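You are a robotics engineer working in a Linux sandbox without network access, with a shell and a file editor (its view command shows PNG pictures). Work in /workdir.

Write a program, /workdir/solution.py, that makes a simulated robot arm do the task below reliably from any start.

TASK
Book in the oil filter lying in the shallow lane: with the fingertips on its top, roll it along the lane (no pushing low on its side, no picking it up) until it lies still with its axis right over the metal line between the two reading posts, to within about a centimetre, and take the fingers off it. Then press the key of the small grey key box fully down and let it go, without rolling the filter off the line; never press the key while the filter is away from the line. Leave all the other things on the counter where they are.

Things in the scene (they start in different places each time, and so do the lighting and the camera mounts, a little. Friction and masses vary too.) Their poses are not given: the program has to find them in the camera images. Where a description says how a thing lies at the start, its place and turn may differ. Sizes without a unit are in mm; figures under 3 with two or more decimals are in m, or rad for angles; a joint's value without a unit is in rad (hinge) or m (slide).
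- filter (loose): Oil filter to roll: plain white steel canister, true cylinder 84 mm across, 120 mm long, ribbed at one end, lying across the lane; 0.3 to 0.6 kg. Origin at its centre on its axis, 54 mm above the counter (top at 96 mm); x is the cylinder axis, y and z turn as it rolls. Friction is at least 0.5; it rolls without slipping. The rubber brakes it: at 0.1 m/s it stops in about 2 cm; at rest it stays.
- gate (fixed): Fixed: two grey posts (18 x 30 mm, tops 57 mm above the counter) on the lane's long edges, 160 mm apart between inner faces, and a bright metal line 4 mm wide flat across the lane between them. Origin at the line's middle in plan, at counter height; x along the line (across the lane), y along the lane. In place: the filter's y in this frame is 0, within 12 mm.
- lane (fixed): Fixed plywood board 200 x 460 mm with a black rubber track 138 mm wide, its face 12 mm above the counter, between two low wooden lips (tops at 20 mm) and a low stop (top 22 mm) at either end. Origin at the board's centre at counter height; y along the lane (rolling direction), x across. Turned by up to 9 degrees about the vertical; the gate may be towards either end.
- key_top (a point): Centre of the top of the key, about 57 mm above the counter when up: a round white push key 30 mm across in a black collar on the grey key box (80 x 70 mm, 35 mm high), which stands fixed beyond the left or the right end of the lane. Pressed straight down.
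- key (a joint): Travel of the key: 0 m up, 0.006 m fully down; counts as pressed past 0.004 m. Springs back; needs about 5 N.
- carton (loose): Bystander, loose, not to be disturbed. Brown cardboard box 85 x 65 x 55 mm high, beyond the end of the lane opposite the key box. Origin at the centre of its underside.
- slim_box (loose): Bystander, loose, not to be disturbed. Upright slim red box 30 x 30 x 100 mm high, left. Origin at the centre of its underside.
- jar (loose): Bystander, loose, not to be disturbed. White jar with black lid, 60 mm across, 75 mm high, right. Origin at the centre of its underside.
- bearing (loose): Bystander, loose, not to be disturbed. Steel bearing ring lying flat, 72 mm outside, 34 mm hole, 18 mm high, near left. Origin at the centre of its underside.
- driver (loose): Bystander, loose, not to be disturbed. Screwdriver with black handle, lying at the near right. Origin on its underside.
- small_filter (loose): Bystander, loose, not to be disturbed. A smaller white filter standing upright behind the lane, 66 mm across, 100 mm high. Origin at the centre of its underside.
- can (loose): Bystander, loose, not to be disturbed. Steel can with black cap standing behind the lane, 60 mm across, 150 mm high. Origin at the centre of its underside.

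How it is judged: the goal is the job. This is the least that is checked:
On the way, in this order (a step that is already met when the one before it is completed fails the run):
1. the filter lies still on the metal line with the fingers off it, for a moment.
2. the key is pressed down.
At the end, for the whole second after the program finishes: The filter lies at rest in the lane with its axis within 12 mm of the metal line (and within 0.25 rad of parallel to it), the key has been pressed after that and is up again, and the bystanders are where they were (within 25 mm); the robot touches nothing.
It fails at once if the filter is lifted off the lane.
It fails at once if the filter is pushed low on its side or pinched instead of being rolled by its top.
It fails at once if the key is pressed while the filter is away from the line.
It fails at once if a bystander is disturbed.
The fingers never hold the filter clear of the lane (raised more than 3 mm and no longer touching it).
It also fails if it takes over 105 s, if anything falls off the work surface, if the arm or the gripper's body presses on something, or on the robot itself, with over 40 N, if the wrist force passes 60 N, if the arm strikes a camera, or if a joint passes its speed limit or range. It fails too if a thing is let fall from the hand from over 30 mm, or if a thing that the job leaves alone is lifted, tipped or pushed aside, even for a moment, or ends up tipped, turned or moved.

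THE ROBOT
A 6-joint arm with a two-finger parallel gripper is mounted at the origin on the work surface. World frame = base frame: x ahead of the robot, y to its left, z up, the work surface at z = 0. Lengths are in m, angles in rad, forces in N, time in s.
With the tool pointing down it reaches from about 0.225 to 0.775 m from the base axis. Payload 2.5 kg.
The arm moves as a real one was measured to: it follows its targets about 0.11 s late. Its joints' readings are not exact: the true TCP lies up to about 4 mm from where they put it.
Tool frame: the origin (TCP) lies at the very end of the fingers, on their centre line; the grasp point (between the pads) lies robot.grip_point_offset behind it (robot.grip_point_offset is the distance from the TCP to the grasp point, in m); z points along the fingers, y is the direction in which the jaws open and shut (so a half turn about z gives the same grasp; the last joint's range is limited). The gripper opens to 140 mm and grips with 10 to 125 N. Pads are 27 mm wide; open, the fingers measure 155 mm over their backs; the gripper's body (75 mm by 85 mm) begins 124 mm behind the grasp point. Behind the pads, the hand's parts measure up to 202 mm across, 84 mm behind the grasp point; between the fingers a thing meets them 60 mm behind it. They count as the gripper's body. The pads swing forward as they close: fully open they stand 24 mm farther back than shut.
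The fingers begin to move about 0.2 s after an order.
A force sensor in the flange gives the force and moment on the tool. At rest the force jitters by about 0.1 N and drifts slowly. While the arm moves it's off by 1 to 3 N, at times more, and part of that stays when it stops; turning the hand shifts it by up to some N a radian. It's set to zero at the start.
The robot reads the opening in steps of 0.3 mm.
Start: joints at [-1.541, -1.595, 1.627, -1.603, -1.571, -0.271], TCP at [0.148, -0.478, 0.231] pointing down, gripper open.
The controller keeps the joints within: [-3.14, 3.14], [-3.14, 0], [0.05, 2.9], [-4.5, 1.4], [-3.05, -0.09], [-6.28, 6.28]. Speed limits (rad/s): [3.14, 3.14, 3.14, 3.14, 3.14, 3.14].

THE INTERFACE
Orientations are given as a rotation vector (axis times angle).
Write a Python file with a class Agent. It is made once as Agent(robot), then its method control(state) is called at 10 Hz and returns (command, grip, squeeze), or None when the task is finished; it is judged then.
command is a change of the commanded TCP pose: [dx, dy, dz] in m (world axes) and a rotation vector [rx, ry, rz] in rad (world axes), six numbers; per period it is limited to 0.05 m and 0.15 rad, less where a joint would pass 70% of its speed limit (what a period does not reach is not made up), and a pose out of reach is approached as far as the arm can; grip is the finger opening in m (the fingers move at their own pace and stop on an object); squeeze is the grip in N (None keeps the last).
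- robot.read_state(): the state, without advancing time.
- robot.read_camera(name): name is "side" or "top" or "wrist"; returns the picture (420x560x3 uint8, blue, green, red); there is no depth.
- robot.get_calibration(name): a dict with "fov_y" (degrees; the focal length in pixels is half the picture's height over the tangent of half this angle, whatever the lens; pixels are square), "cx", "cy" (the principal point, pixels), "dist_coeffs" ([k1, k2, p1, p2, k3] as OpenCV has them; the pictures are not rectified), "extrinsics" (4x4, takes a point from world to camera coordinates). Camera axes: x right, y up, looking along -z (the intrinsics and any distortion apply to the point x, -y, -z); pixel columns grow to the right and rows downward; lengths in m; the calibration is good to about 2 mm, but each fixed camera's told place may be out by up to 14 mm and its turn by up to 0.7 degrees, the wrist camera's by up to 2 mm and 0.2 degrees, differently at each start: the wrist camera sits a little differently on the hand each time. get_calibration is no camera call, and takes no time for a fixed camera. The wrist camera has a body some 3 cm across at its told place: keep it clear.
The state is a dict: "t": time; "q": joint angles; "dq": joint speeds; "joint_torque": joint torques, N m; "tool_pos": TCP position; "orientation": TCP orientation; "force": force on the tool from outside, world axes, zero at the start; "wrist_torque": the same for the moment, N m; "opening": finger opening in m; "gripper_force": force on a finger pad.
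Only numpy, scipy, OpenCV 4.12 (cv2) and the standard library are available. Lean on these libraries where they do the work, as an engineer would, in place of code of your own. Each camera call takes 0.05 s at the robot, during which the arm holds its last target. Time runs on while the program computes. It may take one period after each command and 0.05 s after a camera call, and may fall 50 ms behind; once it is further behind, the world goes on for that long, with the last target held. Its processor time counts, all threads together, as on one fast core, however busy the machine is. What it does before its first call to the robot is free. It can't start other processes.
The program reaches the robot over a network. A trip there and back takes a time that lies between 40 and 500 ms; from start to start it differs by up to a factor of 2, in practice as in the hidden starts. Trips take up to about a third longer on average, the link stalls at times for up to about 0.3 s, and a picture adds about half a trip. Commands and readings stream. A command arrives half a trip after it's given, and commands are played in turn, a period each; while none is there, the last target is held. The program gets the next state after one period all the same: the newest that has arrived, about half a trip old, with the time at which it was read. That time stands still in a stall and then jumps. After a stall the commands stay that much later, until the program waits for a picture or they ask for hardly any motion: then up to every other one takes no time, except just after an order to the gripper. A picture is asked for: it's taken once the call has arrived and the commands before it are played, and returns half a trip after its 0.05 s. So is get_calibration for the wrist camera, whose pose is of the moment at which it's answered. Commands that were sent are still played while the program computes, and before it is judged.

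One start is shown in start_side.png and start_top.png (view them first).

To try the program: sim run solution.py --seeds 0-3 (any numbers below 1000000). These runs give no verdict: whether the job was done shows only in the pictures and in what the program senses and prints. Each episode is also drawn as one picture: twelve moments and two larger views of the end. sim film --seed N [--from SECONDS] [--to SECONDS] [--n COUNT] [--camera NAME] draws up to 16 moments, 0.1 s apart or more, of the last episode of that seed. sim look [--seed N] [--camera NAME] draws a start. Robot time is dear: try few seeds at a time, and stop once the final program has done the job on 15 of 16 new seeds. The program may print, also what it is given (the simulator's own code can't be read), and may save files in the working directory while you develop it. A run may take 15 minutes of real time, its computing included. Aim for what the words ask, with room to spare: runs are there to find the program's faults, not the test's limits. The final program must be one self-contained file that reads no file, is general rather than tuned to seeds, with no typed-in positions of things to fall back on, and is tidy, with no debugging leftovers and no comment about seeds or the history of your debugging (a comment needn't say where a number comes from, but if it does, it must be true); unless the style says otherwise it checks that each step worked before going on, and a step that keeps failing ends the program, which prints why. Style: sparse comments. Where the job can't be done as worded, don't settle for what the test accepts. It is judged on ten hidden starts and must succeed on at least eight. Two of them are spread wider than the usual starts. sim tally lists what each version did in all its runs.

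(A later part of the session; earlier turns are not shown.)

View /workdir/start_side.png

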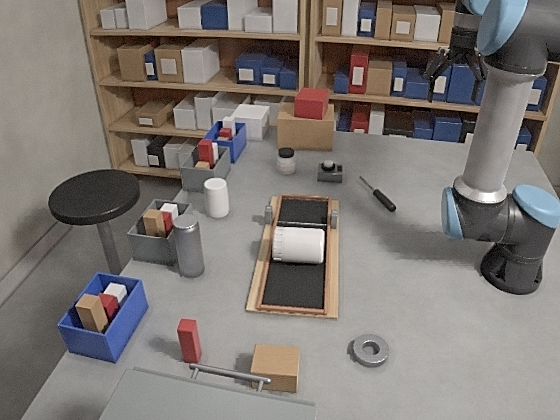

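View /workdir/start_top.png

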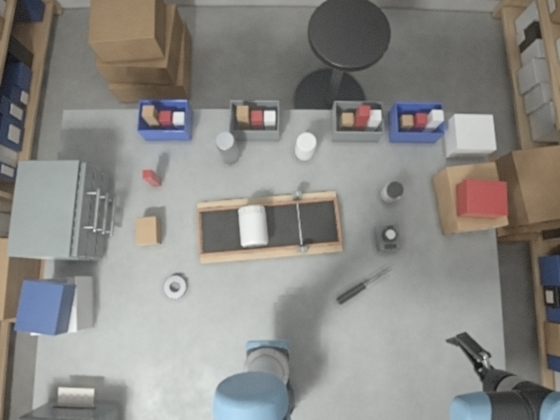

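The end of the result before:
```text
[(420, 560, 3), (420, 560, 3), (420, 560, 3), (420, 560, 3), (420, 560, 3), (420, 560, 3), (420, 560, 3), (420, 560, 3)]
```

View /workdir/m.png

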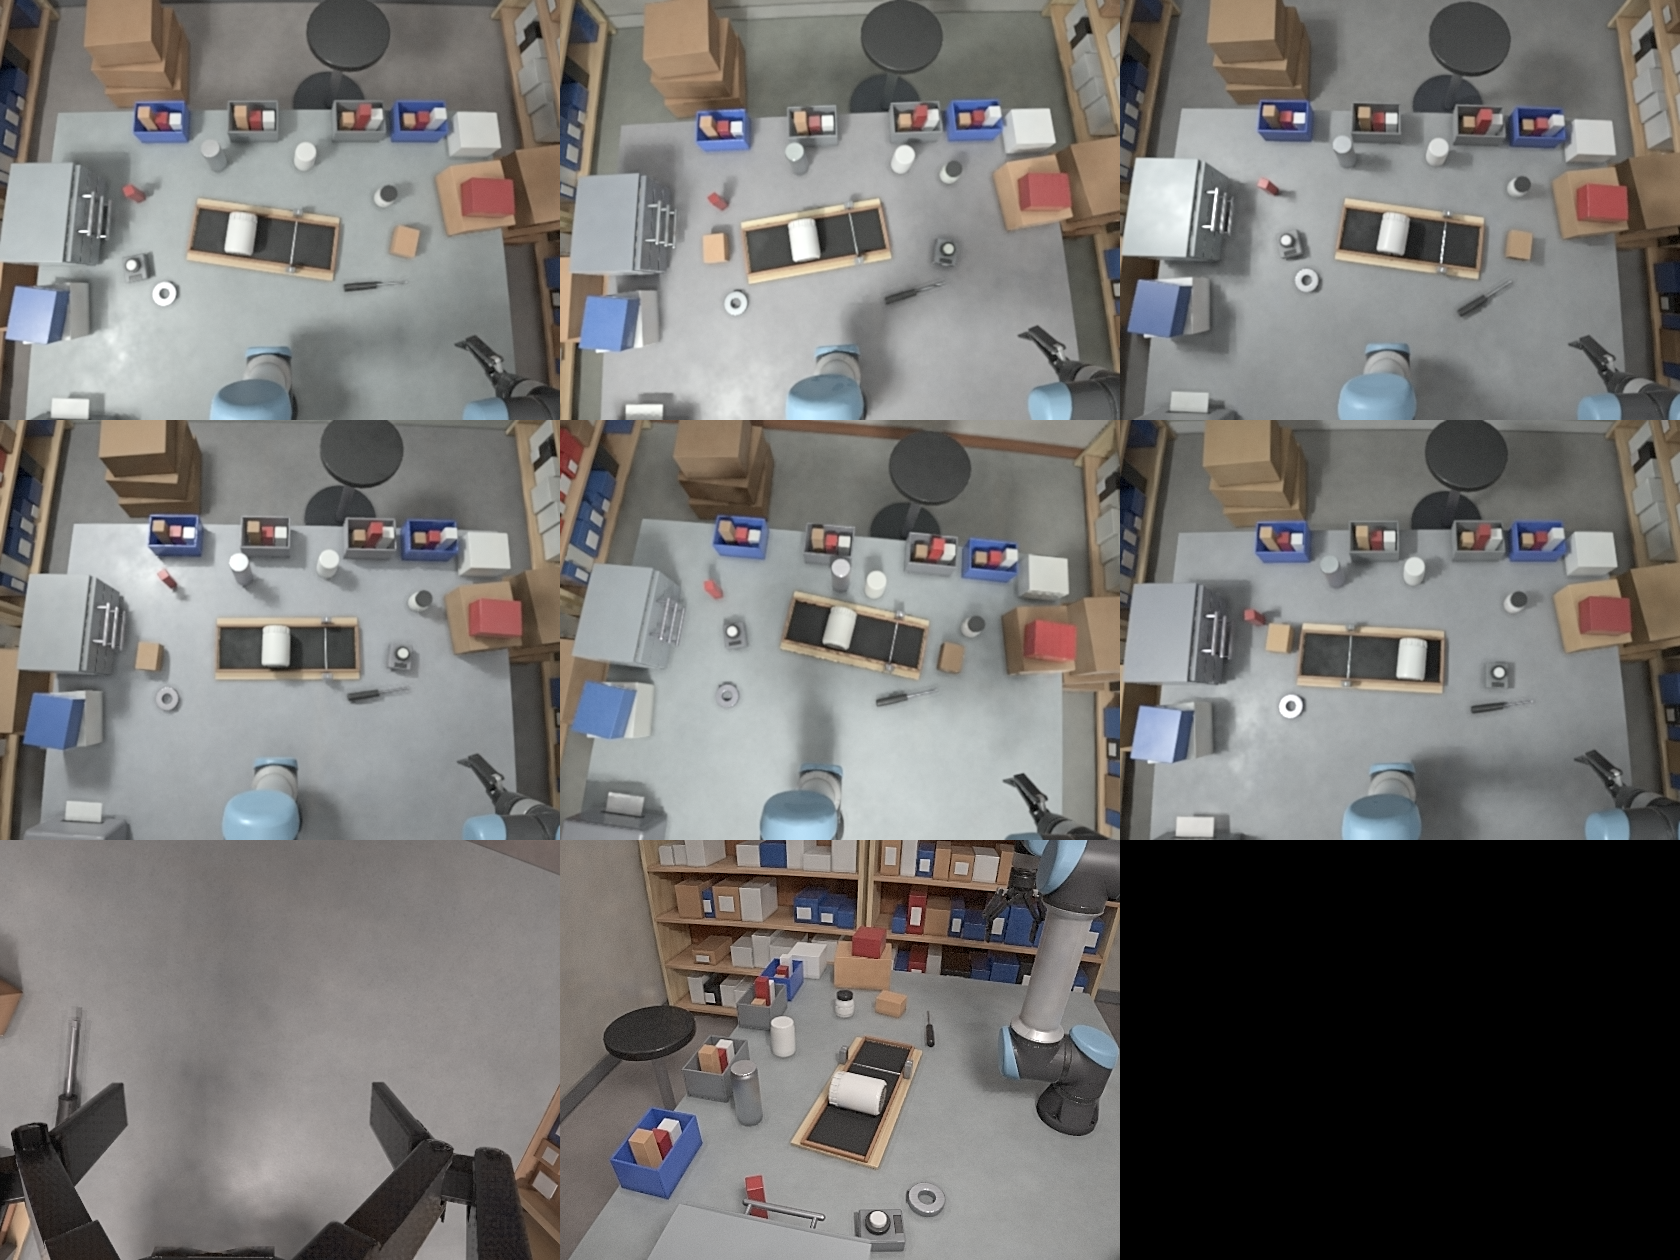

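```bash
cd /workdir; mkdir -p data; cat > ex0.py <<'E'
import numpy as np, pickle, time
from scipy.spatial.transform import Rotation as Rot
class Agent:
    def __init__(s,robot):
        s.r=robot; s.done=False
    def control(s,st):
        r=s.r
        np.set_printoptions(precision=4,suppress=True)
        print(st, r.grip_point_offset)
        print(Rot.from_rotvec(st['orientation']).as_matrix())
        d={}
        for n in ['top','side','wrist']:
            c=r.get_calibration(n); print(n,c); print(np.linalg.inv(c['extrinsics']))
            d[n]=(r.read_camera(n),c)
            print(r.read_state()['t'])
        T=np.eye(4);T[:3,:3]=Rot.from_rotvec(st['orientation']).as_matrix();T[:3,3]=st['tool_pos']
        print(np.linalg.inv(T)@np.linalg.inv(d['wrist'][1]['extrinsics']))
        pickle.dump(d,open(f'data/s_{time.time():.0f}_{np.random.randint(1000)}.pkl','wb'))
        return None
E
sim run ex0.py --seeds 0; ls data; sim tally
```

```text
seed 0: ran (2.93 s)
  peaks (forces smoothed over 0.04 s; joint_speed as a share of its limit): {'wrist_N': 0.04, 'joint_speed': 0.0}
  printed:
    {'t': 0.0, 'q': array([-1.5413, -1.5945,  1.6272, -1.6035, -1.5708, -0.2713]), 'dq': array([ 0.0007, -0.0001, -0.0004, -0.0006, -0.0002, -0.0001]), 'joint_torque': array([  0.0059, -22.3438, -23.7249,  -2.6578,  -0.0019,   0.0027]), 'tool_pos': array([ 0.1481, -0.4776,  0.2312]), 'orientation': array([ 2.5292, -1.8635, -0.    ]), 'force': array([0., 0., 0.]), 'wrist_torque': array([-0.    , -0.0007,  0.0004]), 'gripper_force': 0.0, 'opening': 0.140007} 0.0188
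    [[ 0.2963 -0.9551 -0.    ]
     [-0.9551 -0.2963 -0.    ]
     [ 0.      0.     -1.    ]]
    top {'fov_y': 58.55929411708412, 'cx': 281.5392527811456, 'cy': 209.88515100232212, 'dist_coeffs': array([-0.0599,  0.    ,  0.    ,  0.    ,  0.    ]), 'extrinsics': array([[-0.013 , -0.9999,  0.0011, -0.0232],
           [ 0.9811, -0.0125,  0.193 , -0.5959],
           [-0.193 ,  0.0035,  0.9812, -1.0929],
           [ 0.    ,  0.    ,  0.    ,  1.    ]])}
    [[-0.013   0.9811 -0.193   0.3735]
     [-0.9999 -0.0125  0.0035 -0.0268]
     [ 0.0011  0.193   0.9812  1.1874]
     [ 0.      0.      0.      1.    ]]
    0.3167
    side {'fov_y': 50.456428645918564, 'cx': 275.8803379164018, 'cy': 214.77694262498716, 'dist_coeffs': array([-0.14,  0.  ,  0.  ,  0.  ,  0.  ]), 'extrinsics': array([[-0.9772, -0.2113,  0.0212,  0.5701],
           [ 0.1392, -0.5621,  0.8152, -0.1406],
           [-0.1604,  0.7996,  0.5787, -1.0595],
           [ 0.    ,  0.    ,  0.    ,  1.    ]])}
    [[-0.9772  0.1392 -0.1604  0.4068]
     [-0.2113 -0.5621  0.7996  0.8886]
     [ 0.0212  0.8152  0.5787  0.7158]
     [ 0.      0.      0.      1.    ]]
    0.7583
    wrist {'fov_y': 58.75418630896451, 'cx': 276.19663495375534, 'cy': 208.21613005475322, 'dist_coeffs': array([-0.0269,  0.    ,  0.    ,  0.    ,  0.    ]), 'extrinsics': array([[-0.9554, -0.2954,  0.0006, -0.0177],
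           [ 0.2863, -0.9264, -0.2444, -0.4529],
           [ 0.0728, -0.2333,  0.9697, -0.5825],
           [ 0.    ,  0.    ,  0.    ,  1.    ]])}
    [[-0.9554  0.2863  0.0728  0.1552]
     [-0.2954 -0.9264 -0.2333 -0.5607]
     [ 0.0006 -0.2444  0.9697  0.4542]
     [ 0.      0.      0.      1.    ]]
    1.4833
    [[-0.0009  0.9697  0.2444  0.0815]
     [ 1.      0.001  -0.0004  0.0179]
     [-0.0006  0.2444 -0.9697 -0.223 ]
     [ 0.      0.      0.      1.    ]]
1 run
s_1799214475_559.pkl
version 1, ex0.py: 1 runs, on seeds 0; peak wrist force 0 N, highest fall 0 mm, largest shift of a thing to be left alone 0 mm
The program as it stands hasn't run.
```

```bash
cd /workdir; cat > ex1.py <<'E'
import numpy as np, pickle, time
from scipy.spatial.transform import Rotation as Rot
R0=Rot.from_matrix([[0,-1,0],[-1,0,0],[0,0,-1]])
class Agent:
    def __init__(s,robot):
        s.r=robot; s.g=s.main(); s.grip=0.14
    def control(s,st):
        s.st=st
        try: c=next(s.g)
        except StopIteration: return None
        return c,s.grip,20
    def move(s,p,R,v=0.3):
        d=np.array(p)-s.p; w=(R*s.R.inv()).as_rotvec()
        n=int(np.ceil(max(np.linalg.norm(d)/v,np.linalg.norm(w)/0.8)*15))+1
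        u=np.linspace(0,1,n+1);u=3*u**2-2*u**3
        for k in np.diff(u): yield np.r_[d*k,w*k]
        s.p=np.array(p);s.R=R
        for i in range(4): yield np.zeros(6)
    def snap(s,n):
        im=s.r.read_camera(n); return im,s.r.get_calibration(n),s.r.read_state()
    def main(s):
        s.p=s.st['tool_pos'].copy(); s.R=Rot.from_rotvec(s.st['orientation'])
        d=[s.snap('top'),s.snap('side')]
        s.grip=0
        for p in [(0.45,-0.3,0.25),(0.5,0,0.25),(0.5,0.12,0.14),(0.45,0.4,0.25)]:
            yield from s.move(p,R0)
            d.append(s.snap('wrist')); print(d[-1][2]['t'],d[-1][2]['tool_pos'],d[-1][2]['force'],d[-1][2]['opening'],d[-1][2]['q'])
            if p[2]<0.2: yield from s.move((p[0],p[1],0.25),R0)
        pickle.dump(d,open(f'data/w_{time.time():.0f}_{np.random.randint(1000)}.pkl','wb'))
E
sed -i 's/(0.5,0.12,0.14)/(0.5,0.12,0.19)/' ex1.py
sim run ex1.py --seeds 0-4; python3 -c "
import cv2,numpy as np,glob,pickle
rows=[np.hstack([x[0] for x in pickle.load(open(f,'rb'))[2:]]) for f in sorted(glob.glob('data/w_*'))]
cv2.imwrite('m.png',np.vstack(rows))"
```

View /workdir/m.png

```text
seed 0: ran (13.81 s)
  peaks (forces smoothed over 0.04 s; joint_speed as a share of its limit): {'wrist_N': 2.09, 'joint_speed': 0.26}
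  printed:
    3.9333 [ 0.45000477 -0.30000063  0.2499996 ] [ 1.42018031 -0.74576109 -1.04736205] 0.0 [-0.838368 -1.495344  1.477296 -1.552752 -1.5708    0.732432]
    6.7917 [5.00004190e-01 1.76845993e-06 2.49998914e-01] [ 1.39660918 -0.10557582 -0.7876275 ] 0.0 [-0.271308 -1.594896  1.57962  -1.555524 -1.5708    1.29948 ]
    8.725 [0.50000268 0.12000186 0.19000075] [ 1.54678205 -0.39236444  0.04683055] 0.0 [-0.028092 -1.551552  1.689888 -1.709136 -1.5708    1.542696]
    12.375 [0.45000302 0.39999964 0.2500024 ] [ 1.42074322 -0.16403714 -0.5752167 ] 0.0 [ 0.5022   -1.344552  1.30194  -1.528188 -1.5708    2.073   ]
seed 1: ran (13.39 s)
  peaks (forces smoothed over 0.04 s; joint_speed as a share of its limit): {'wrist_N': 1.5, 'joint_speed': 0.26}
  printed:
    3.6833 [ 0.45000477 -0.30000063  0.2499996 ] [-1.1620149  -0.16560008  0.24136088] 0.0 [-0.838368 -1.495344  1.477296 -1.552752 -1.5708    0.73242 ]
    6.4833 [ 5.00004190e-01 -4.23159035e-06  2.49998914e-01] [-0.92252667 -0.61453005  0.22021926] 0.0 [-0.27132  -1.594896  1.57962  -1.555524 -1.5708    1.299468]
    8.4333 [0.50000268 0.12000186 0.19000075] [ 0.05021623 -0.24169024  0.37905768] 0.0 [-0.028092 -1.551552  1.689888 -1.709136 -1.5708    1.542696]
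    11.975 [0.45000302 0.39999964 0.2500024 ] [-0.86830205 -1.08848793 -0.29455112] 0.0 [ 0.5022   -1.344552  1.30194  -1.528188 -1.5708    2.072988]
seed 2: ran (13.76 s)
  peaks (forces smoothed over 0.04 s; joint_speed as a share of its limit): {'wrist_N': 2.55, 'joint_speed': 0.26}
  printed:
    3.8917 [ 0.44999777 -0.30000225  0.24999998] [ 0.0278289  -1.13675445  0.09799415] 0.0 [-0.83838  -1.495356  1.477308 -1.552752 -1.5708    0.73242 ]
    6.8667 [ 4.99998272e-01 -2.58536926e-06  2.50004571e-01] [ 0.32043135 -1.19656937 -0.05340507] 0.0 [-0.27132  -1.59492   1.579632 -1.555524 -1.5708    1.29948 ]
    8.8167 [0.49999902 0.119996   0.19000085] [-0.03911004 -0.71508053  0.2913123 ] 0.0 [-0.028104 -1.551564  1.6899   -1.709136 -1.5708    1.542708]
    12.3333 [0.44999522 0.39999536 0.24999765] [ 0.48239358 -1.15637264 -0.1611359 ] 0.0 [ 0.5022   -1.344564  1.301964 -1.528188 -1.5708    2.073   ]
seed 3: ran (12.34 s)
  peaks (forces smoothed over 0.04 s; joint_speed as a share of its limit): {'wrist_N': 1.56, 'joint_speed': 0.25}
  printed:
    3.3333 [ 0.45000078 -0.29999943  0.25000469] [-0.03725356 -1.17739012 -0.71008431] 0.0 [-0.83838  -1.495356  1.477296 -1.55274  -1.570788  0.73242 ]
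    5.9333 [5.00000215e-01 2.87429999e-06 2.49997714e-01] [ 0.67891894 -0.66806268 -0.8174483 ] 0.0 [-0.271308 -1.594896  1.57962  -1.555512 -1.5708    1.29948 ]
    7.6583 [0.5000028  0.12000598 0.19000075] [ 0.16818915 -1.51629788 -0.4915856 ] 0.0 [-0.028092 -1.551552  1.689888 -1.709136 -1.570788  1.542696]
    10.9667 [0.45000302 0.39999964 0.2500024 ] [-0.48647553 -0.67130559 -1.09993394] 0.0 [ 0.5022   -1.344552  1.30194  -1.528188 -1.5708    2.072988]
seed 4: ran (12.82 s)
  peaks (forces smoothed over 0.04 s; joint_speed as a share of its limit): {'wrist_N': 1.68, 'joint_speed': 0.26}
  printed:
    3.5667 [ 0.45000423 -0.30000327  0.2499996 ] [0.38221285 0.9516833  0.39548508] 0.0 [-0.83838  -1.495344  1.477296 -1.552752 -1.570788  0.73242 ]
    6.2333 [ 5.00000215e-01 -3.12570259e-06  2.49997714e-01] [ 0.13008008  0.89245188 -0.39437282] 0.0 [-0.27132  -1.594896  1.57962  -1.555512 -1.5708    1.29948 ]
    8.0 [0.50000268 0.12000186 0.19000075] [ 0.28674825  1.04820462 -0.37474966] 0.0 [-0.028092 -1.551552  1.689888 -1.709136 -1.5708    1.542696]
    11.4167 [0.45000103 0.40000326 0.2500024 ] [-0.50354435  1.12331074 -0.2366368 ] 0.0 [ 0.5022   -1.344552  1.30194  -1.528188 -1.570788  2.072988]
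seed 0 drawn, picture: /workdir/pics/film_6_0.png
seed 1 drawn, picture: /workdir/pics/film_6_1.png
seed 2 drawn, picture: /workdir/pics/film_6_2.png
seed 3 drawn, picture: /workdir/pics/film_6_3.png
seed 4 drawn, picture: /workdir/pics/film_6_4.png
5 run
```

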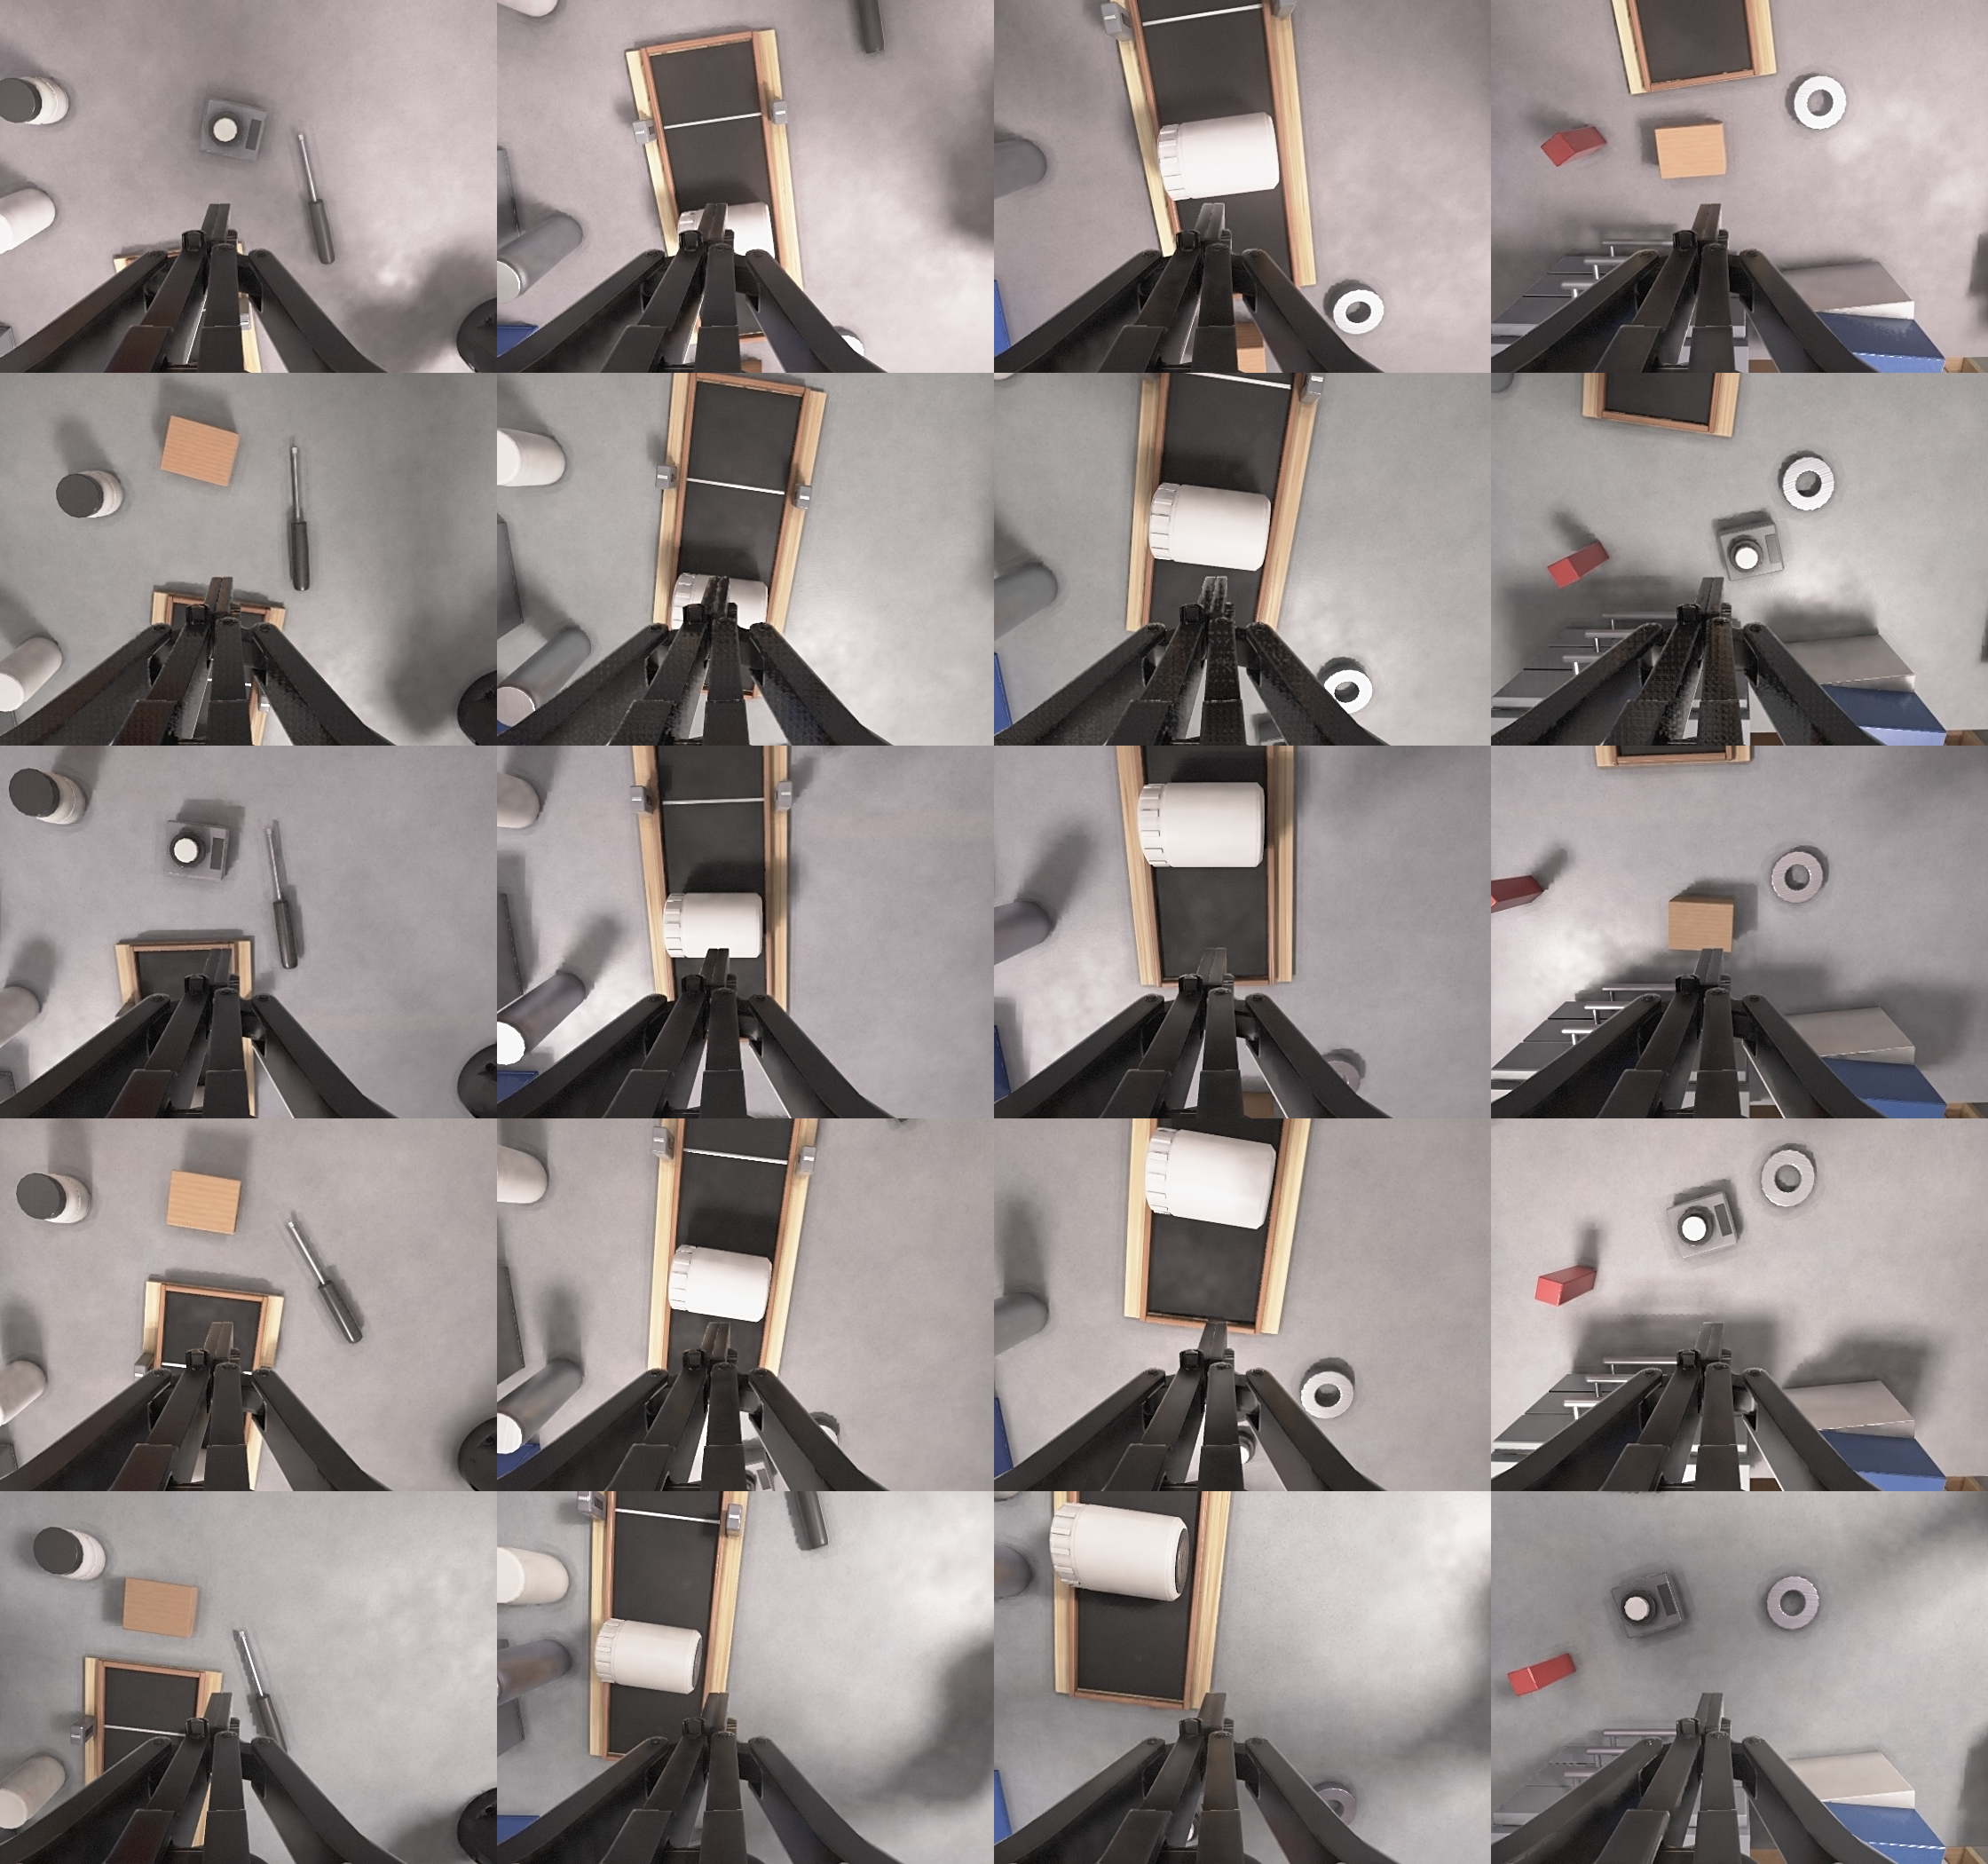

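```bash
cd /workdir; cat > vis.py <<'E'
import cv2
import numpy as np
from scipy import ndimage
from scipy.spatial.transform import Rotation as Rot
from scipy.stats import siegelslopes

RADIUS = 0.042
TRACK_Z = 0.012
AXIS_Z = TRACK_Z + RADIUS
TOP_Z = AXIS_Z + RADIUS
TRACK_HALF = 0.069
BOARD_HALF = (0.100, 0.230)
KEY_Z = 0.057
KEY_RADIUS = 0.015


class Failure(Exception):
    pass


class Frame:
    """A frame in plan: x across the lane, y along it."""

    def __init__(self, origin=(0.0, 0.0), yaw=0.0):
        self.origin, self.yaw = np.array(origin[:2], float), yaw
        self.rot = Rot.from_euler("z", yaw)

    def world(self, x, y, z=0.0):
        return self.rot.apply([x, y, z]) + [*self.origin, 0.0]

    def local(self, p):
        return self.rot.inv().apply(np.asarray(p) - [*self.origin, 0.0])


class View:
    """A picture with its calibration."""

    def __init__(self, image, calib):
        self.image = image
        f = image.shape[0] / 2 / np.tan(np.radians(calib["fov_y"]) / 2)
        self.K = np.array([[f, 0, calib["cx"]], [0, f, calib["cy"]], [0, 0, 1]])
        self.dist = np.asarray(calib["dist_coeffs"], float)
        self.P = np.diag([1.0, -1.0, -1.0]) @ np.asarray(calib["extrinsics"])[:3]
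        self.eye = -self.P[:, :3].T @ self.P[:, 3]

    def plan(self, frame, z, half_x, half_y, step):
        """The level plane at height z around the frame's origin: image[y, x], xs, ys."""
        xs, ys = (step * np.arange(-round(h / step), round(h / step) + 1) for h in (half_x, half_y))
        grid = np.zeros((4, 3))
        grid[:3, :2] = frame.rot.as_matrix()[:, :2] * step
        grid[:, 2] = [*frame.world(xs[0], ys[0], z), 1]
        maps = cv2.initUndistortRectifyMap(self.K, self.dist, np.linalg.inv(self.P @ grid), np.eye(3),
                                           (len(xs), len(ys)), cv2.CV_32FC1)
        return cv2.remap(self.image.astype(np.float32), *maps, cv2.INTER_LINEAR), xs, ys


def woodness(image):
    return np.clip((image[..., 2] - image[..., 0]) / (image[..., 2] + 40) / 0.2, 0, 1)


def find_lane(view):
    """Rough frame of the lane: a dark track between two wooden strips."""
    step, best = 0.004, (-np.inf, None)
    x, y = np.abs(np.meshgrid(step * np.arange(-30, 31), step * np.arange(-62, 63)))
    board = (x < BOARD_HALF[0]) & (y < BOARD_HALF[1])
    track = (x < TRACK_HALF) & (y < BOARD_HALF[1] - 0.012)
    pattern = np.dstack([board & ~track, track]).astype(np.float32)
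    for yaw in np.radians(np.arange(-24, 25, 1.5)):
        frame = Frame((0.5, 0.0), yaw)
        image, xs, ys = view.plan(frame, TRACK_Z, 0.36, 0.56, step)
        dark = np.clip(2.5 - 3 * image.max(2) / np.median(image), 0, 1)
        match = cv2.matchTemplate(np.dstack([woodness(image), dark]), pattern, cv2.TM_CCOEFF_NORMED)
        _, score, _, (i, j) = cv2.minMaxLoc(match)
        if score > best[0]:
            best = score, Frame(frame.world(xs[i + 30], ys[j + 62]), yaw)
    print('lane',best[0])
    if best[0] < 0.4:
        raise Failure("the lane is not to be seen")
    return best[1]


def find_on_lane(view, lane):
    """Rough places of the filter and of the metal line along the lane."""
    step = 0.002
    image, _, ys = view.plan(lane, AXIS_Z, 0.04, 0.21, step)
    white = ndimage.uniform_filter1d(np.median(image.min(2), axis=1), round(2 * RADIUS / step))
    filter_y = ys[white.argmax()]
    image, _, ys = view.plan(lane, TRACK_Z, 0.05, 0.20, step)
    ridge = ndimage.white_tophat(image.min(2).mean(1), 9)
    ridge[np.abs(ys - filter_y) < RADIUS + 0.02] = 0
    print('ridge',ridge.max(),np.sort(ridge)[-12], white.max())
    return filter_y, ys[ridge.argmax()]


def fit_line(xs, ys):
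    """Robust fit of y = offset + slope x; also the share of the points within 1.5 mm of it."""
    slope, offset = siegelslopes(ys, xs)
    return offset, slope, np.mean(np.abs(ys - offset - slope * xs) < 0.0015)


def measure_gate(view, rough):
    """Frame at the middle of the metal line, from a close picture."""
    step = 0.0005
    image, xs, ys = view.plan(rough, TRACK_Z, 0.13, 0.05, step)
    wood = woodness(image).mean(0)
    offset = np.abs(step * np.arange(-190, 191))
    match = cv2.matchTemplate(wood[None], (offset > TRACK_HALF).astype(np.float32)[None], cv2.TM_CCOEFF_NORMED)
    middle = xs[match.argmax() + 190]
    grey = ndimage.gaussian_filter(image.min(2), 3)
    ridge = ndimage.white_tophat(grey, (31, 1))
    columns = np.flatnonzero(np.abs(xs - middle) < 0.055)[::5]
    y, slope, share = fit_line(xs[columns] - middle, ys[ridge[:, columns].argmax(0)])
    print('gate',match.max(),share,np.median(ridge[:, columns].max(0)))
    if match.max() < 0.5 or share < 0.6:
        return None
    return Frame(rough.world(middle, y), rough.yaw + np.arctan(slope))


def measure_filter(view, gate, guess):
    """Place of the filter's axis along the lane and its skew, from its two outlines."""
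    step = 0.0005
    frame = Frame(gate.world(0, guess), gate.yaw)
    image, xs, ys = view.plan(frame, AXIS_Z, 0.032, 0.085, step)
    grey = ndimage.gaussian_filter(image.min(2), 1.5)
    level = np.percentile(grey, [15, 80]) @ [0.6, 0.4]
    bright = ndimage.binary_opening(grey > level, np.ones((31, 1)))
    labels, count = ndimage.label(bright)
    if not count:
        return None
    body = labels == 1 + np.bincount(labels.ravel())[1:].argmax()
    first = ys[body.argmax(0)] - step / 2
    last = ys[::-1][body[::-1].argmax(0)] + step / 2
    edges = [fit_line(xs[::3], edge[::3]) for edge in (first, last)]
    _, eye_y, eye_z = frame.local(view.eye)
    drop = eye_z - AXIS_Z
    rays = [np.arctan2(edge[0] - eye_y, drop) for edge in edges]
    y = eye_y + drop * np.tan(np.mean(rays))
    radius = np.hypot(y - eye_y, drop) * np.sin((rays[1] - rays[0]) / 2)
    print('filter r %.4f'%radius,np.round(edges,4).tolist())
    if abs(radius - RADIUS) > 0.003 or min(edge[2] for edge in edges) < 0.6:
        return None
    return guess + y, np.arctan((edges[0][1] + edges[1][1]) / 2)


def match_key(view, frame, half_x, half_y, step):
    """Score over the plan for a white disc in a black collar: scores[y, x], xs, ys."""
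    image, xs, ys = view.plan(frame, KEY_Z, half_x, half_y, step)
    n = round(0.021 / step)
    r = step * np.hypot(*np.mgrid[-n:n + 1, -n:n + 1])
    disc = np.clip((KEY_RADIUS - r) / step + 0.5, 0, 1).astype(np.float32)
    grey = image.min(2)
    scores = cv2.matchTemplate(grey, disc, cv2.TM_CCOEFF_NORMED, mask=(r <= n * step).astype(np.float32))
    return np.nan_to_num(scores,posinf=0,neginf=0), xs[n:-n], ys[n:-n], grey[n:-n,n:-n]
E
cat > t1.py <<'E'
from vis import *
import pickle,glob,time
np.set_printoptions(precision=4,suppress=True)
ims=[]
for f in sorted(glob.glob('data/w_*')):
    d=pickle.load(open(f,'rb')); V=[View(x[0],x[1]) for x in d]
    t=time.time();lane=find_lane(V[0]); fy,gy=find_on_lane(V[0],lane)
    print(f,lane.origin,np.degrees(lane.yaw),fy,gy,time.time()-t)
    for x in d[2:]:
        T=np.eye(4);T[:3,:3]=Rot.from_rotvec(x[2]['orientation']).as_matrix();T[:3,3]=x[2]['tool_pos']
        H=np.linalg.inv(T)@np.linalg.inv(x[1]['extrinsics']);print('   ',H[:3,3],Rot.from_matrix(H[:3,:3]).as_rotvec())
    g=measure_gate(V[3],Frame(lane.world(0,gy),lane.yaw))
    if g: 
        print(g.origin-lane.world(0,gy)[:2],np.degrees(g.yaw))
        for v in V[3:5]: print(measure_filter(v,g,fy-gy))
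    s,xs,ys,gr=match_key(V[0],lane,0.25,0.6,0.002)
    pk=(s==ndimage.maximum_filter(s,21))&(s>0.5)
    for j,i in sorted(zip(*np.nonzero(pk)),key=lambda a:-s[a])[:5]: print('  key',s[j,i],xs[i],ys[j],gr[j,i])
    ims.append(V[0].plan(lane,KEY_Z,0.25,0.6,0.0015)[0])
cv2.imwrite('m.png',np.hstack(ims))
E
python3 t1.py
```

View /workdir/m.png

```text
lane 0.7647260427474976
ridge 80.89903 0.5036926 232.7928
data/w_1799214510_325.pkl [0.497  0.0843] 7.499999999999999 0.032 -0.124 0.39755749702453613
    [ 0.0815  0.0179 -0.223 ] [2.0889 2.0909 0.2588]
    [ 0.0815  0.0179 -0.223 ] [2.0889 2.0909 0.2588]
    [ 0.0815  0.0179 -0.223 ] [2.0889 2.0909 0.2588]
    [ 0.0815  0.0179 -0.223 ] [2.0889 2.0909 0.2588]
gate 0.799227 1.0 115.001205
[ 0.0079 -0.0181] 7.499999999999999
filter r 0.0394 [[-0.0458, 0.0, 0.4186], [0.0399, 0.5675, 0.2093]]
None
filter r 0.0407 [[-0.0408, 0.0, 0.907], [0.0422, 0.0, 1.0]]
(np.float64(0.15601331223417467), np.float64(0.0))
  key 0.93749034 -0.10200000000000001 -0.402 188.24414
  key 0.6951447 0.026000000000000002 0.042 255.0
  key 0.6857939 -0.224 0.5700000000000001 252.85352
  key 0.6588295 0.14400000000000002 0.158 185.82227
  key 0.64928323 0.012 0.17400000000000002 96.16406
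lane 0.7767062187194824
ridge 97.08761 0.85604095 215.55971
data/w_1799214510_451.pkl [0.5162 0.0258] -9.0 0.07200000000000001 -0.094 0.4113810062408447
    [ 0.0815  0.0179 -0.223 ] [2.0889 2.0909 0.2588]
    [ 0.0815  0.0179 -0.223 ] [2.0888 2.0909 0.2588]
    [ 0.0815  0.0179 -0.223 ] [2.0888 2.0909 0.2588]
    [ 0.0815  0.0179 -0.223 ] [2.0889 2.0909 0.2588]
gate 0.90287507 1.0 129.34625
[-0.012  0.001] -8.283840054529591
filter r 0.0770 [[-0.0853, 0.0, 0.5814], [0.0853, 0.0, 0.5814]]
None
filter r 0.0411 [[-0.0442, 0.006, 0.9535], [0.0397, 0.0167, 1.0]]
(np.float64(0.16297418791410195), np.float64(0.011309041663737512))
  key 0.93585753 -0.146 0.384 247.875
  key 0.6602255 0.188 -0.366 83.44922
  key 0.64520705 0.12 0.156 173.80469
  key 0.63603073 0.202 -0.044 171.53516
  key 0.6354088 0.14400000000000002 -0.40800000000000003 162.69531
lane 0.7885605096817017
ridge 96.00494 1.1926727 214.28659
data/w_1799214510_679.pkl [ 0.5247 -0.0274] 1.5000000000000002 0.038 -0.124 0.331923246383667
    [ 0.0815  0.0179 -0.223 ] [2.0889 2.0909 0.2588]
    [ 0.0815  0.0179 -0.223 ] [2.0889 2.0909 0.2588]
    [ 0.0815  0.0179 -0.223 ] [2.0889 2.0909 0.2588]
    [ 0.0815  0.0179 -0.223 ] [2.0889 2.0909 0.2588]
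gate 0.90105027 1.0 98.24956
[-0.0058  0.0109] 1.5000000000000002
filter r 0.0410 [[-0.0453, -0.0517, 1.0], [0.0392, -0.0, 0.3721]]
None
filter r 0.0413 [[-0.0458, -0.0196, 1.0], [0.0374, -0.0247, 1.0]]
(np.float64(0.15811880924523505), np.float64(-0.02216292944151084))
  key 0.93220425 -0.024 -0.362 212.75586
  key 0.7476932 -0.138 0.062 175.66992
  key 0.7414199 0.006 0.122 89.89746
  key 0.7162082 -0.16 -0.018000000000000002 174.2461
  key 0.6981669 0.196 0.256 200.99414
lane 0.7698183655738831
ridge 149.21477 0.82530975 208.0602
data/w_1799214511_674.pkl [ 0.5205 -0.0592] -7.499999999999999 0.06 -0.106 0.33472609519958496
    [ 0.0815  0.0179 -0.223 ] [2.0889 2.0909 0.2588]
    [ 0.0815  0.0179 -0.223 ] [2.0889 2.0909 0.2588]
    [ 0.0815  0.0179 -0.223 ] [2.0889 2.0909 0.2588]
    [ 0.0815  0.0179 -0.223 ] [2.0889 2.0909 0.2588]
gate 0.8867664 1.0 135.03972
[-0.0144  0.0019] -6.863406424036513
filter r 0.0417 [[-0.0465, -0.0437, 1.0], [0.039, -0.037, 1.0]]
(np.float64(0.16142826570369684), np.float64(-0.04033111426564419))
filter r 0.0416 [[-0.0468, -0.037, 1.0], [0.0375, -0.037, 1.0]]
(np.float64(0.16183821879491977), np.float64(-0.03702011587393006))
  key 0.93684584 -0.07 0.386 237.5625
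  key 0.7217778 0.12 -0.222 151.34375
  key 0.6445509 -0.092 0.34400000000000003 164.91699
  key 0.64100224 0.222 -0.334 74.82031
  key 0.6359509 0.006 -0.07200000000000001 58.052734
lane 0.7742205262184143
ridge 81.03613 1.2296638 195.59521
data/w_1799214526_645.pkl [ 0.586  -0.0517] -7.499999999999999 0.05 -0.128 0.32422351837158203
    [ 0.0815  0.0179 -0.223 ] [2.0889 2.0909 0.2588]
    [ 0.0815  0.0179 -0.223 ] [2.0889 2.0909 0.2588]
    [ 0.0815  0.0179 -0.223 ] [2.0889 2.0909 0.2588]
    [ 0.0815  0.0179 -0.223 ] [2.0889 2.0909 0.2588]
gate 0.83266747 1.0 131.30019
[ 0.0111 -0.0003] -7.022546222690422
filter r 0.0411 [[-0.0425, -0.0262, 1.0], [0.0421, -0.0262, 1.0]]
(np.float64(0.17689559432941707), np.float64(-0.02614788531680211))
filter r 0.0414 [[-0.0424, -0.0202, 1.0], [0.0411, -0.0193, 1.0]]
(np.float64(0.1777097734394522), np.float64(-0.01977158292159939))
  key 0.9407514 -0.084 0.378 236.57812
  key 0.70859665 0.028 0.042 219.63086
  key 0.6896864 0.07200000000000001 -0.424 125.32422
  key 0.6469375 -0.058 -0.244 159.90234
  key 0.6366417 -0.024 0.33 171.04102
[ WARN:0@3.093] global loadsave.cpp:1063 imwrite_ Unsupported depth image for selected encoder is fallbacked to CV_8U.
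```

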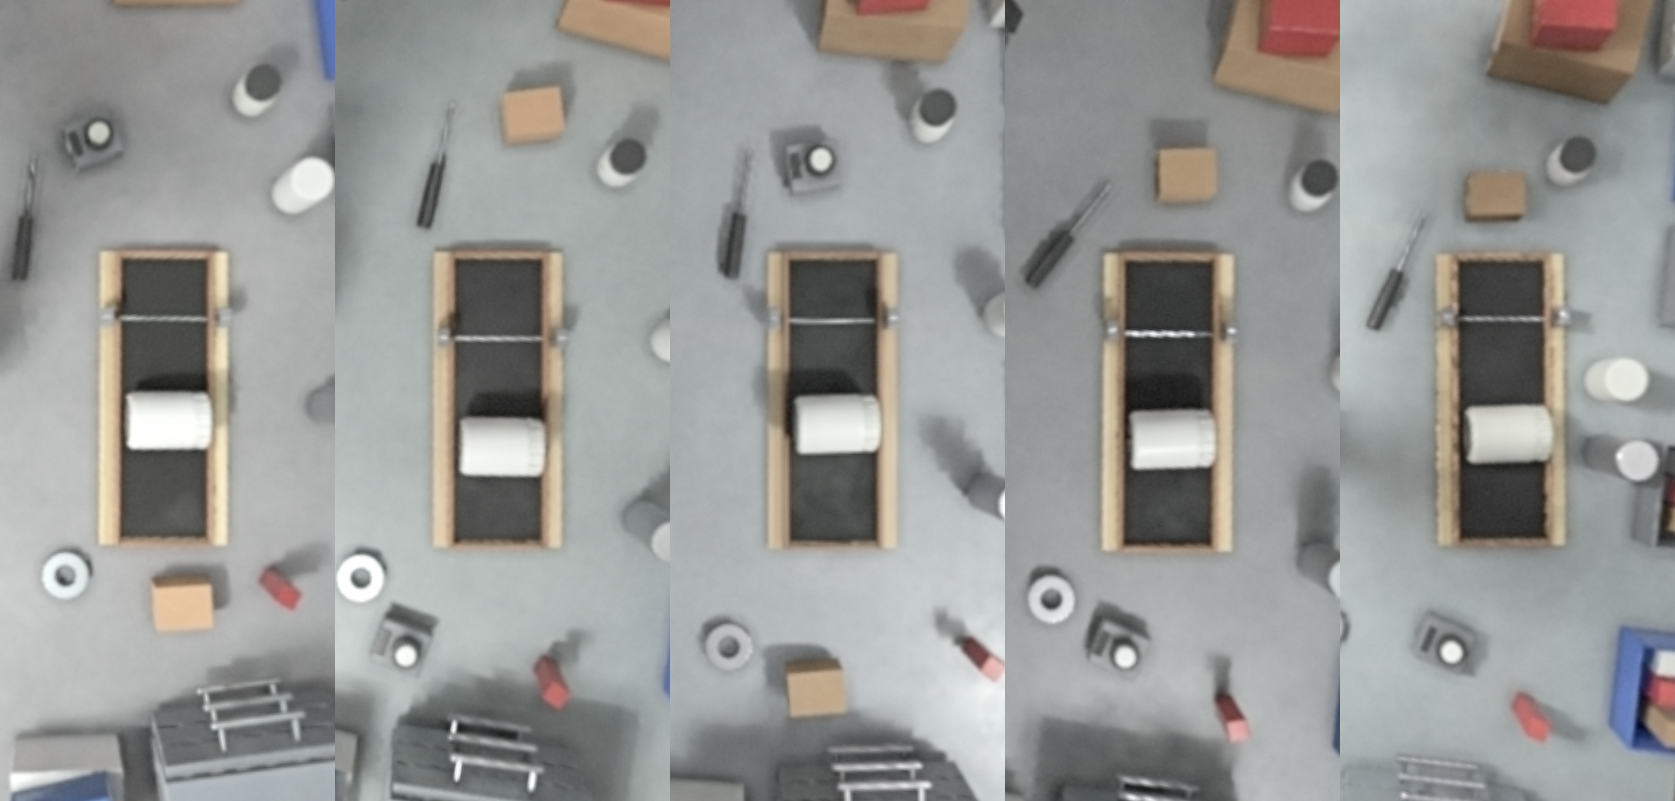

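```bash
cd /workdir; cat vis.py > ex2.py; cat >> ex2.py <<'E'

import pickle
DOWN=Rot.from_matrix([[0,-1,0],[-1,0,0],[0,0,-1]])
class Agent:
    def __init__(s,robot):
        s.r=robot; s.g=s.main(); s.grip=0.14; s.log=[]
    def control(s,st):
        s.st=st
        try: c=next(s.g)
        except StopIteration:
            pickle.dump(s.log,open('data/log.pkl','wb')); return None
        s.log.append((st,s.p.copy()))
        return c,s.grip,40
    def move(s,p,R=None,v=0.3,w8=4):
        R=R or s.R
        d=np.array(p)-s.p; w=(R*s.R.inv()).as_rotvec()
        n=int(np.ceil(max(np.linalg.norm(d)/v,np.linalg.norm(w)/0.8)*15))+1
        u=np.linspace(0,1,n+1);u=3*u**2-2*u**3
        for k in np.diff(u):
            s.p=s.p+d*k; yield np.r_[d*k,w*k]
        s.R=R
        for i in range(w8): yield np.zeros(6)
    def snap(s,n):
        return View(s.r.read_camera(n),s.r.get_calibration(n))
    def probe(s,lim,zmin,dz):
        for i in range(5): yield np.zeros(6)
        f0=s.st['force'].copy();m0=s.st['wrist_torque'].copy()
        while s.p[2]>zmin:
            yield from s.move(s.p-[0,0,dz],w8=4)
            f=s.st['force']-f0
            print('%.2f'%s.st['t'],'%.2f'%(s.p[2]*1e3),np.round((s.st['tool_pos']-s.p)*1e3,2),np.round(f,2),np.round(s.st['wrist_torque']-m0,3),s.st['opening'])
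            if f[2]>lim: break
    def main(s):
        s.p=s.st['tool_pos'].copy(); s.R=Rot.from_rotvec(s.st['orientation'])
        top=s.snap('top'); lane=find_lane(top); fy,gy=find_on_lane(top,lane)
        s.grip=0
        yield from s.move(lane.world(0,gy+0.08,0.22),lane.rot*DOWN)
        yield from s.move(lane.world(0,gy+0.08,0.14))
        g=measure_gate(s.snap('wrist'),Frame(lane.world(0,gy),lane.yaw))
        yield from s.move(g.world(0,fy-gy+0.06,0.14),g.rot*DOWN)
        y,_=measure_filter(s.snap('wrist'),g,fy-gy)
        yield from s.move(g.world(0,y+0.008,0.103))
        yield from s.probe(8,0.088,0.0005)
        yield from s.move(g.world(0,y-0.032,s.p[2]),v=0.03)
        yield from s.move(s.p+[0,0,0.01],v=0.05)
        yield from s.move(g.world(0,y-0.02+0.06,0.14))
        print(y,measure_filter(s.snap('wrist'),g,y-0.02))
        sc,xs,ys,_=match_key(top,lane,0.25,0.6,0.002); j,i=np.unravel_index(sc.argmax(),sc.shape)
        k=Frame(lane.world(xs[i],ys[j]))
        yield from s.move(s.p+[0,0,0.06])
        yield from s.move(k.world(0,0.03,0.2),DOWN)
        yield from s.move(k.world(0,0.03,0.13),DOWN)
        v=s.snap('wrist');cv2.imwrite('key.png',v.image)
        sc,xs,ys,_=match_key(v,k,0.06,0.06,0.0005); j,i=np.unravel_index(sc.argmax(),sc.shape)
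        print(sc.max(),xs[i],ys[j])
        yield from s.move(k.world(xs[i],ys[j],0.063))
        yield from s.probe(18,0.044,0.0005)
        yield from s.move(s.p+[0,0,0.05],v=0.05)
E
sim run ex2.py --seeds 3
```

```text
seed 3: ran (55.83 s, 0.19 s of it while the program computed)
  peaks (forces smoothed over 0.04 s; joint_speed as a share of its limit): {'wrist_N': 25.19, 'joint_speed': 0.26}
  printed:
    lane 0.7885605096817017
    ridge 96.00494 1.1926727 214.28659
    gate 0.9202003 1.0 119.38574
    filter r 0.0410 [[-0.0439, -0.044, 0.9535], [0.0389, -0.0238, 1.0]]
    8.90 102.50 [0.   0.   0.01] [-0.31  0.03 -0.24] [ 0.011 -0.008  0.   ] 0.0
    9.50 102.00 [-0.  0.  0.] [-0.49 -0.2  -0.04] [-0.005 -0.002  0.001] 0.0
    10.09 101.50 [-0.  0.  0.] [-0.57  0.01  0.36] [ 0.005  0.005 -0.006] 0.0
    10.70 101.00 [-0.  0.  0.] [-0.55 -0.02  0.28] [ 0.001  0.001 -0.009] 0.0
    11.30 100.50 [-0.    0.    0.01] [-0.52 -0.25 -0.17] [-0.005 -0.007  0.   ] 0.0
    11.90 100.00 [-0.  0.  0.] [-0.77 -0.45 -0.28] [-0.004  0.002 -0.011] 0.0
    12.50 99.50 [-0.01  0.   -0.  ] [-0.7  -0.46  0.2 ] [0.002 0.007 0.006] 0.0
    13.10 99.00 [-0.01  0.   -0.  ] [-0.76 -0.3  -0.13] [ 0.004 -0.006 -0.006] 0.0
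    13.69 98.50 [-0.01  0.   -0.  ] [-0.51 -0.19 -0.15] [0.006 0.01  0.   ] 0.0
    14.30 98.00 [-0.01  0.   -0.  ] [-0.45 -0.14 -0.15] [ 0.01   0.003 -0.007] 0.0
    14.88 97.50 [-0.01  0.    0.01] [-0.81  0.02 -0.47] [ 0.008 -0.011 -0.01 ] 0.0
    15.49 97.00 [0.   0.01 0.13] [-0.81 -0.43 -0.76] [ 0.005 -0.006 -0.002] 0.0
    16.10 96.50 [-0.    0.    0.01] [-0.16 -0.35 -0.43] [-0.002 -0.003 -0.003] 0.0
    16.69 96.00 [-0.01 -0.    0.02] [-0.8  -0.64 -0.63] [ 0.006 -0.006 -0.005] 0.0
    17.30 95.50 [-0.    0.01  0.02] [-0.38 -0.37  0.08] [-0.001 -0.003 -0.008] 0.0
    17.88 95.00 [-0.01 -0.    0.02] [-0.19 -0.23  0.03] [ 0.007 -0.007  0.004] 0.0
    18.46 94.50 [-0.01  0.    0.03] [ 0.12 -0.29 -0.01] [-0.004 -0.01   0.002] 0.0
    19.09 94.00 [-0.01  0.    0.02] [ 0.11 -0.61  0.04] [-0.006 -0.012  0.007] 0.0
    19.69 93.50 [0.   0.   0.03] [ 0.15 -0.88  0.47] [-0.011  0.029  0.002] 0.0
    20.27 93.00 [ 0.11 -0.07  0.37] [-2.71 -0.57  6.41] [-0.043  0.809 -0.024] 0.0
    20.89 92.50 [ 0.2  -0.16  0.73] [-5.31 -0.88 12.65] [-0.082  1.698 -0.047] 0.0
    filter r 0.0413 [[-0.0417, -0.0219, 1.0], [0.0419, -0.0252, 1.0]]
    0.1591858985203552 (np.float64(0.13888200936686523), np.float64(-0.023510662750508362))
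    0.915522 -0.005 0.0095
    32.51 62.50 [-0. -0.  0.] [-0.82 -0.06  0.34] [-0.004  0.008 -0.004] 0.0
    33.09 62.00 [-0.01  0.    0.  ] [-0.22  0.1   0.53] [-0.001 -0.001  0.005] 0.0
    33.69 61.50 [-0.01  0.01  0.  ] [-0.38  0.48  0.17] [ 0.002 -0.003 -0.003] 0.0
    34.31 61.00 [-0.    0.01  0.  ] [0.06 0.36 0.15] [-0.     0.002 -0.003] 0.0
    34.92 60.50 [-0.01  0.    0.01] [0.46 0.19 0.49] [ 0.007 -0.002 -0.004] 0.0
    35.52 60.00 [-0.  0.  0.] [-0.21  0.33  0.54] [-0.014 -0.006 -0.008] 0.0
    36.11 59.50 [-0.01  0.01 -0.  ] [0.26 0.11 0.23] [-0.004 -0.004  0.002] 0.0
    36.70 59.00 [-0.01  0.    0.01] [-0.06  0.2   0.28] [-0.006  0.006 -0.004] 0.0
    37.32 58.50 [-0.01  0.   -0.  ] [0.5  0.52 0.87] [-0.012 -0.004  0.002] 0.0
    37.90 58.00 [-0.01  0.01  0.01] [0.13 0.04 0.66] [ 0.01  -0.019 -0.009] 0.0
    38.51 57.50 [-0.01  0.    0.01] [ 0.31 -0.5   0.46] [-0.014 -0.014 -0.002] 0.0
    39.11 57.00 [-0.01  0.    0.01] [-0.18  0.11  0.85] [-0.011 -0.002 -0.003] 0.0
    39.72 56.50 [-0.01  0.    0.  ] [-0.03 -0.33  1.01] [-0.    -0.005 -0.001] 0.0
    40.30 56.00 [-0.01  0.    0.01] [-0.19  0.11  1.  ] [-0.001 -0.005  0.007] 0.0
    40.88 55.50 [-0.    0.01  0.01] [-0.79  0.09  0.92] [-0.005  0.009 -0.008] 0.0
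    41.51 55.00 [-0.01  0.01  0.  ] [-0.34 -0.14  0.88] [-0.017 -0.003 -0.006] 0.0
    42.11 54.50 [-0.01  0.01  0.01] [-0.29 -0.3   0.67] [-0.009 -0.001  0.003] 0.0
    42.71 54.00 [ 0.01 -0.    0.07] [-0.31  0.31  1.44] [ 0.117  0.11  -0.006] 0.0
    43.32 53.50 [ 0.01 -0.    0.11] [-0.53  0.65  2.27] [0.171 0.172 0.008] 0.0
    43.92 53.00 [ 0.01 -0.01  0.13] [-1.18  0.73  2.36] [0.214 0.205 0.003] 0.0
    44.52 52.50 [ 0.01 -0.01  0.16] [-1.35  0.76  2.76] [ 0.262  0.241 -0.005] 0.0
    45.12 52.00 [ 0.02 -0.    0.16] [-1.57  0.67  3.13] [ 0.273  0.271 -0.004] 0.0
    45.69 51.50 [ 0.01 -0.    0.19] [-1.72  1.01  3.24] [0.325 0.303 0.007] 0.0
    46.31 51.00 [ 0.02 -0.01  0.21] [-1.79  0.88  3.01] [0.362 0.346 0.003] 0.0
    46.89 50.50 [ 0.02 -0.01  0.23] [-1.33  0.86  3.66] [0.389 0.38  0.003] 0.0
    47.52 50.00 [ 0.02 -0.01  0.24] [-1.76  0.82  4.04] [0.421 0.4   0.008] 0.0
    48.11 49.50 [ 0.02 -0.    0.26] [-1.74  0.92  3.96] [0.46  0.438 0.   ] 0.0
    48.70 49.00 [ 0.02 -0.    0.27] [-1.77  1.66  4.25] [0.502 0.475 0.01 ] 0.0
    49.28 48.50 [ 0.02 -0.    0.3 ] [-1.9   1.21  4.75] [0.54  0.51  0.005] 0.0
    49.92 48.00 [ 0.03 -0.01  0.32] [-1.91  1.22  5.43] [0.565 0.549 0.007] 0.0
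    50.52 47.50 [ 0.04 -0.02  0.45] [-2.42  1.89  7.1 ] [0.832 0.793 0.012] 0.0
    51.12 47.00 [ 0.08 -0.04  0.81] [-4.27  3.66 12.37] [1.482 1.395 0.024] 0.0
    51.69 46.50 [ 0.12 -0.08  1.18] [-6.19  5.73 17.75] [2.116 2.009 0.016] 0.0
    52.31 46.00 [ 0.16 -0.1   1.54] [-8.02  7.6  23.37] [2.769 2.636 0.023] 0.0
seed 3 drawn, picture: /workdir/pics/film_7_3.png
1 run
```

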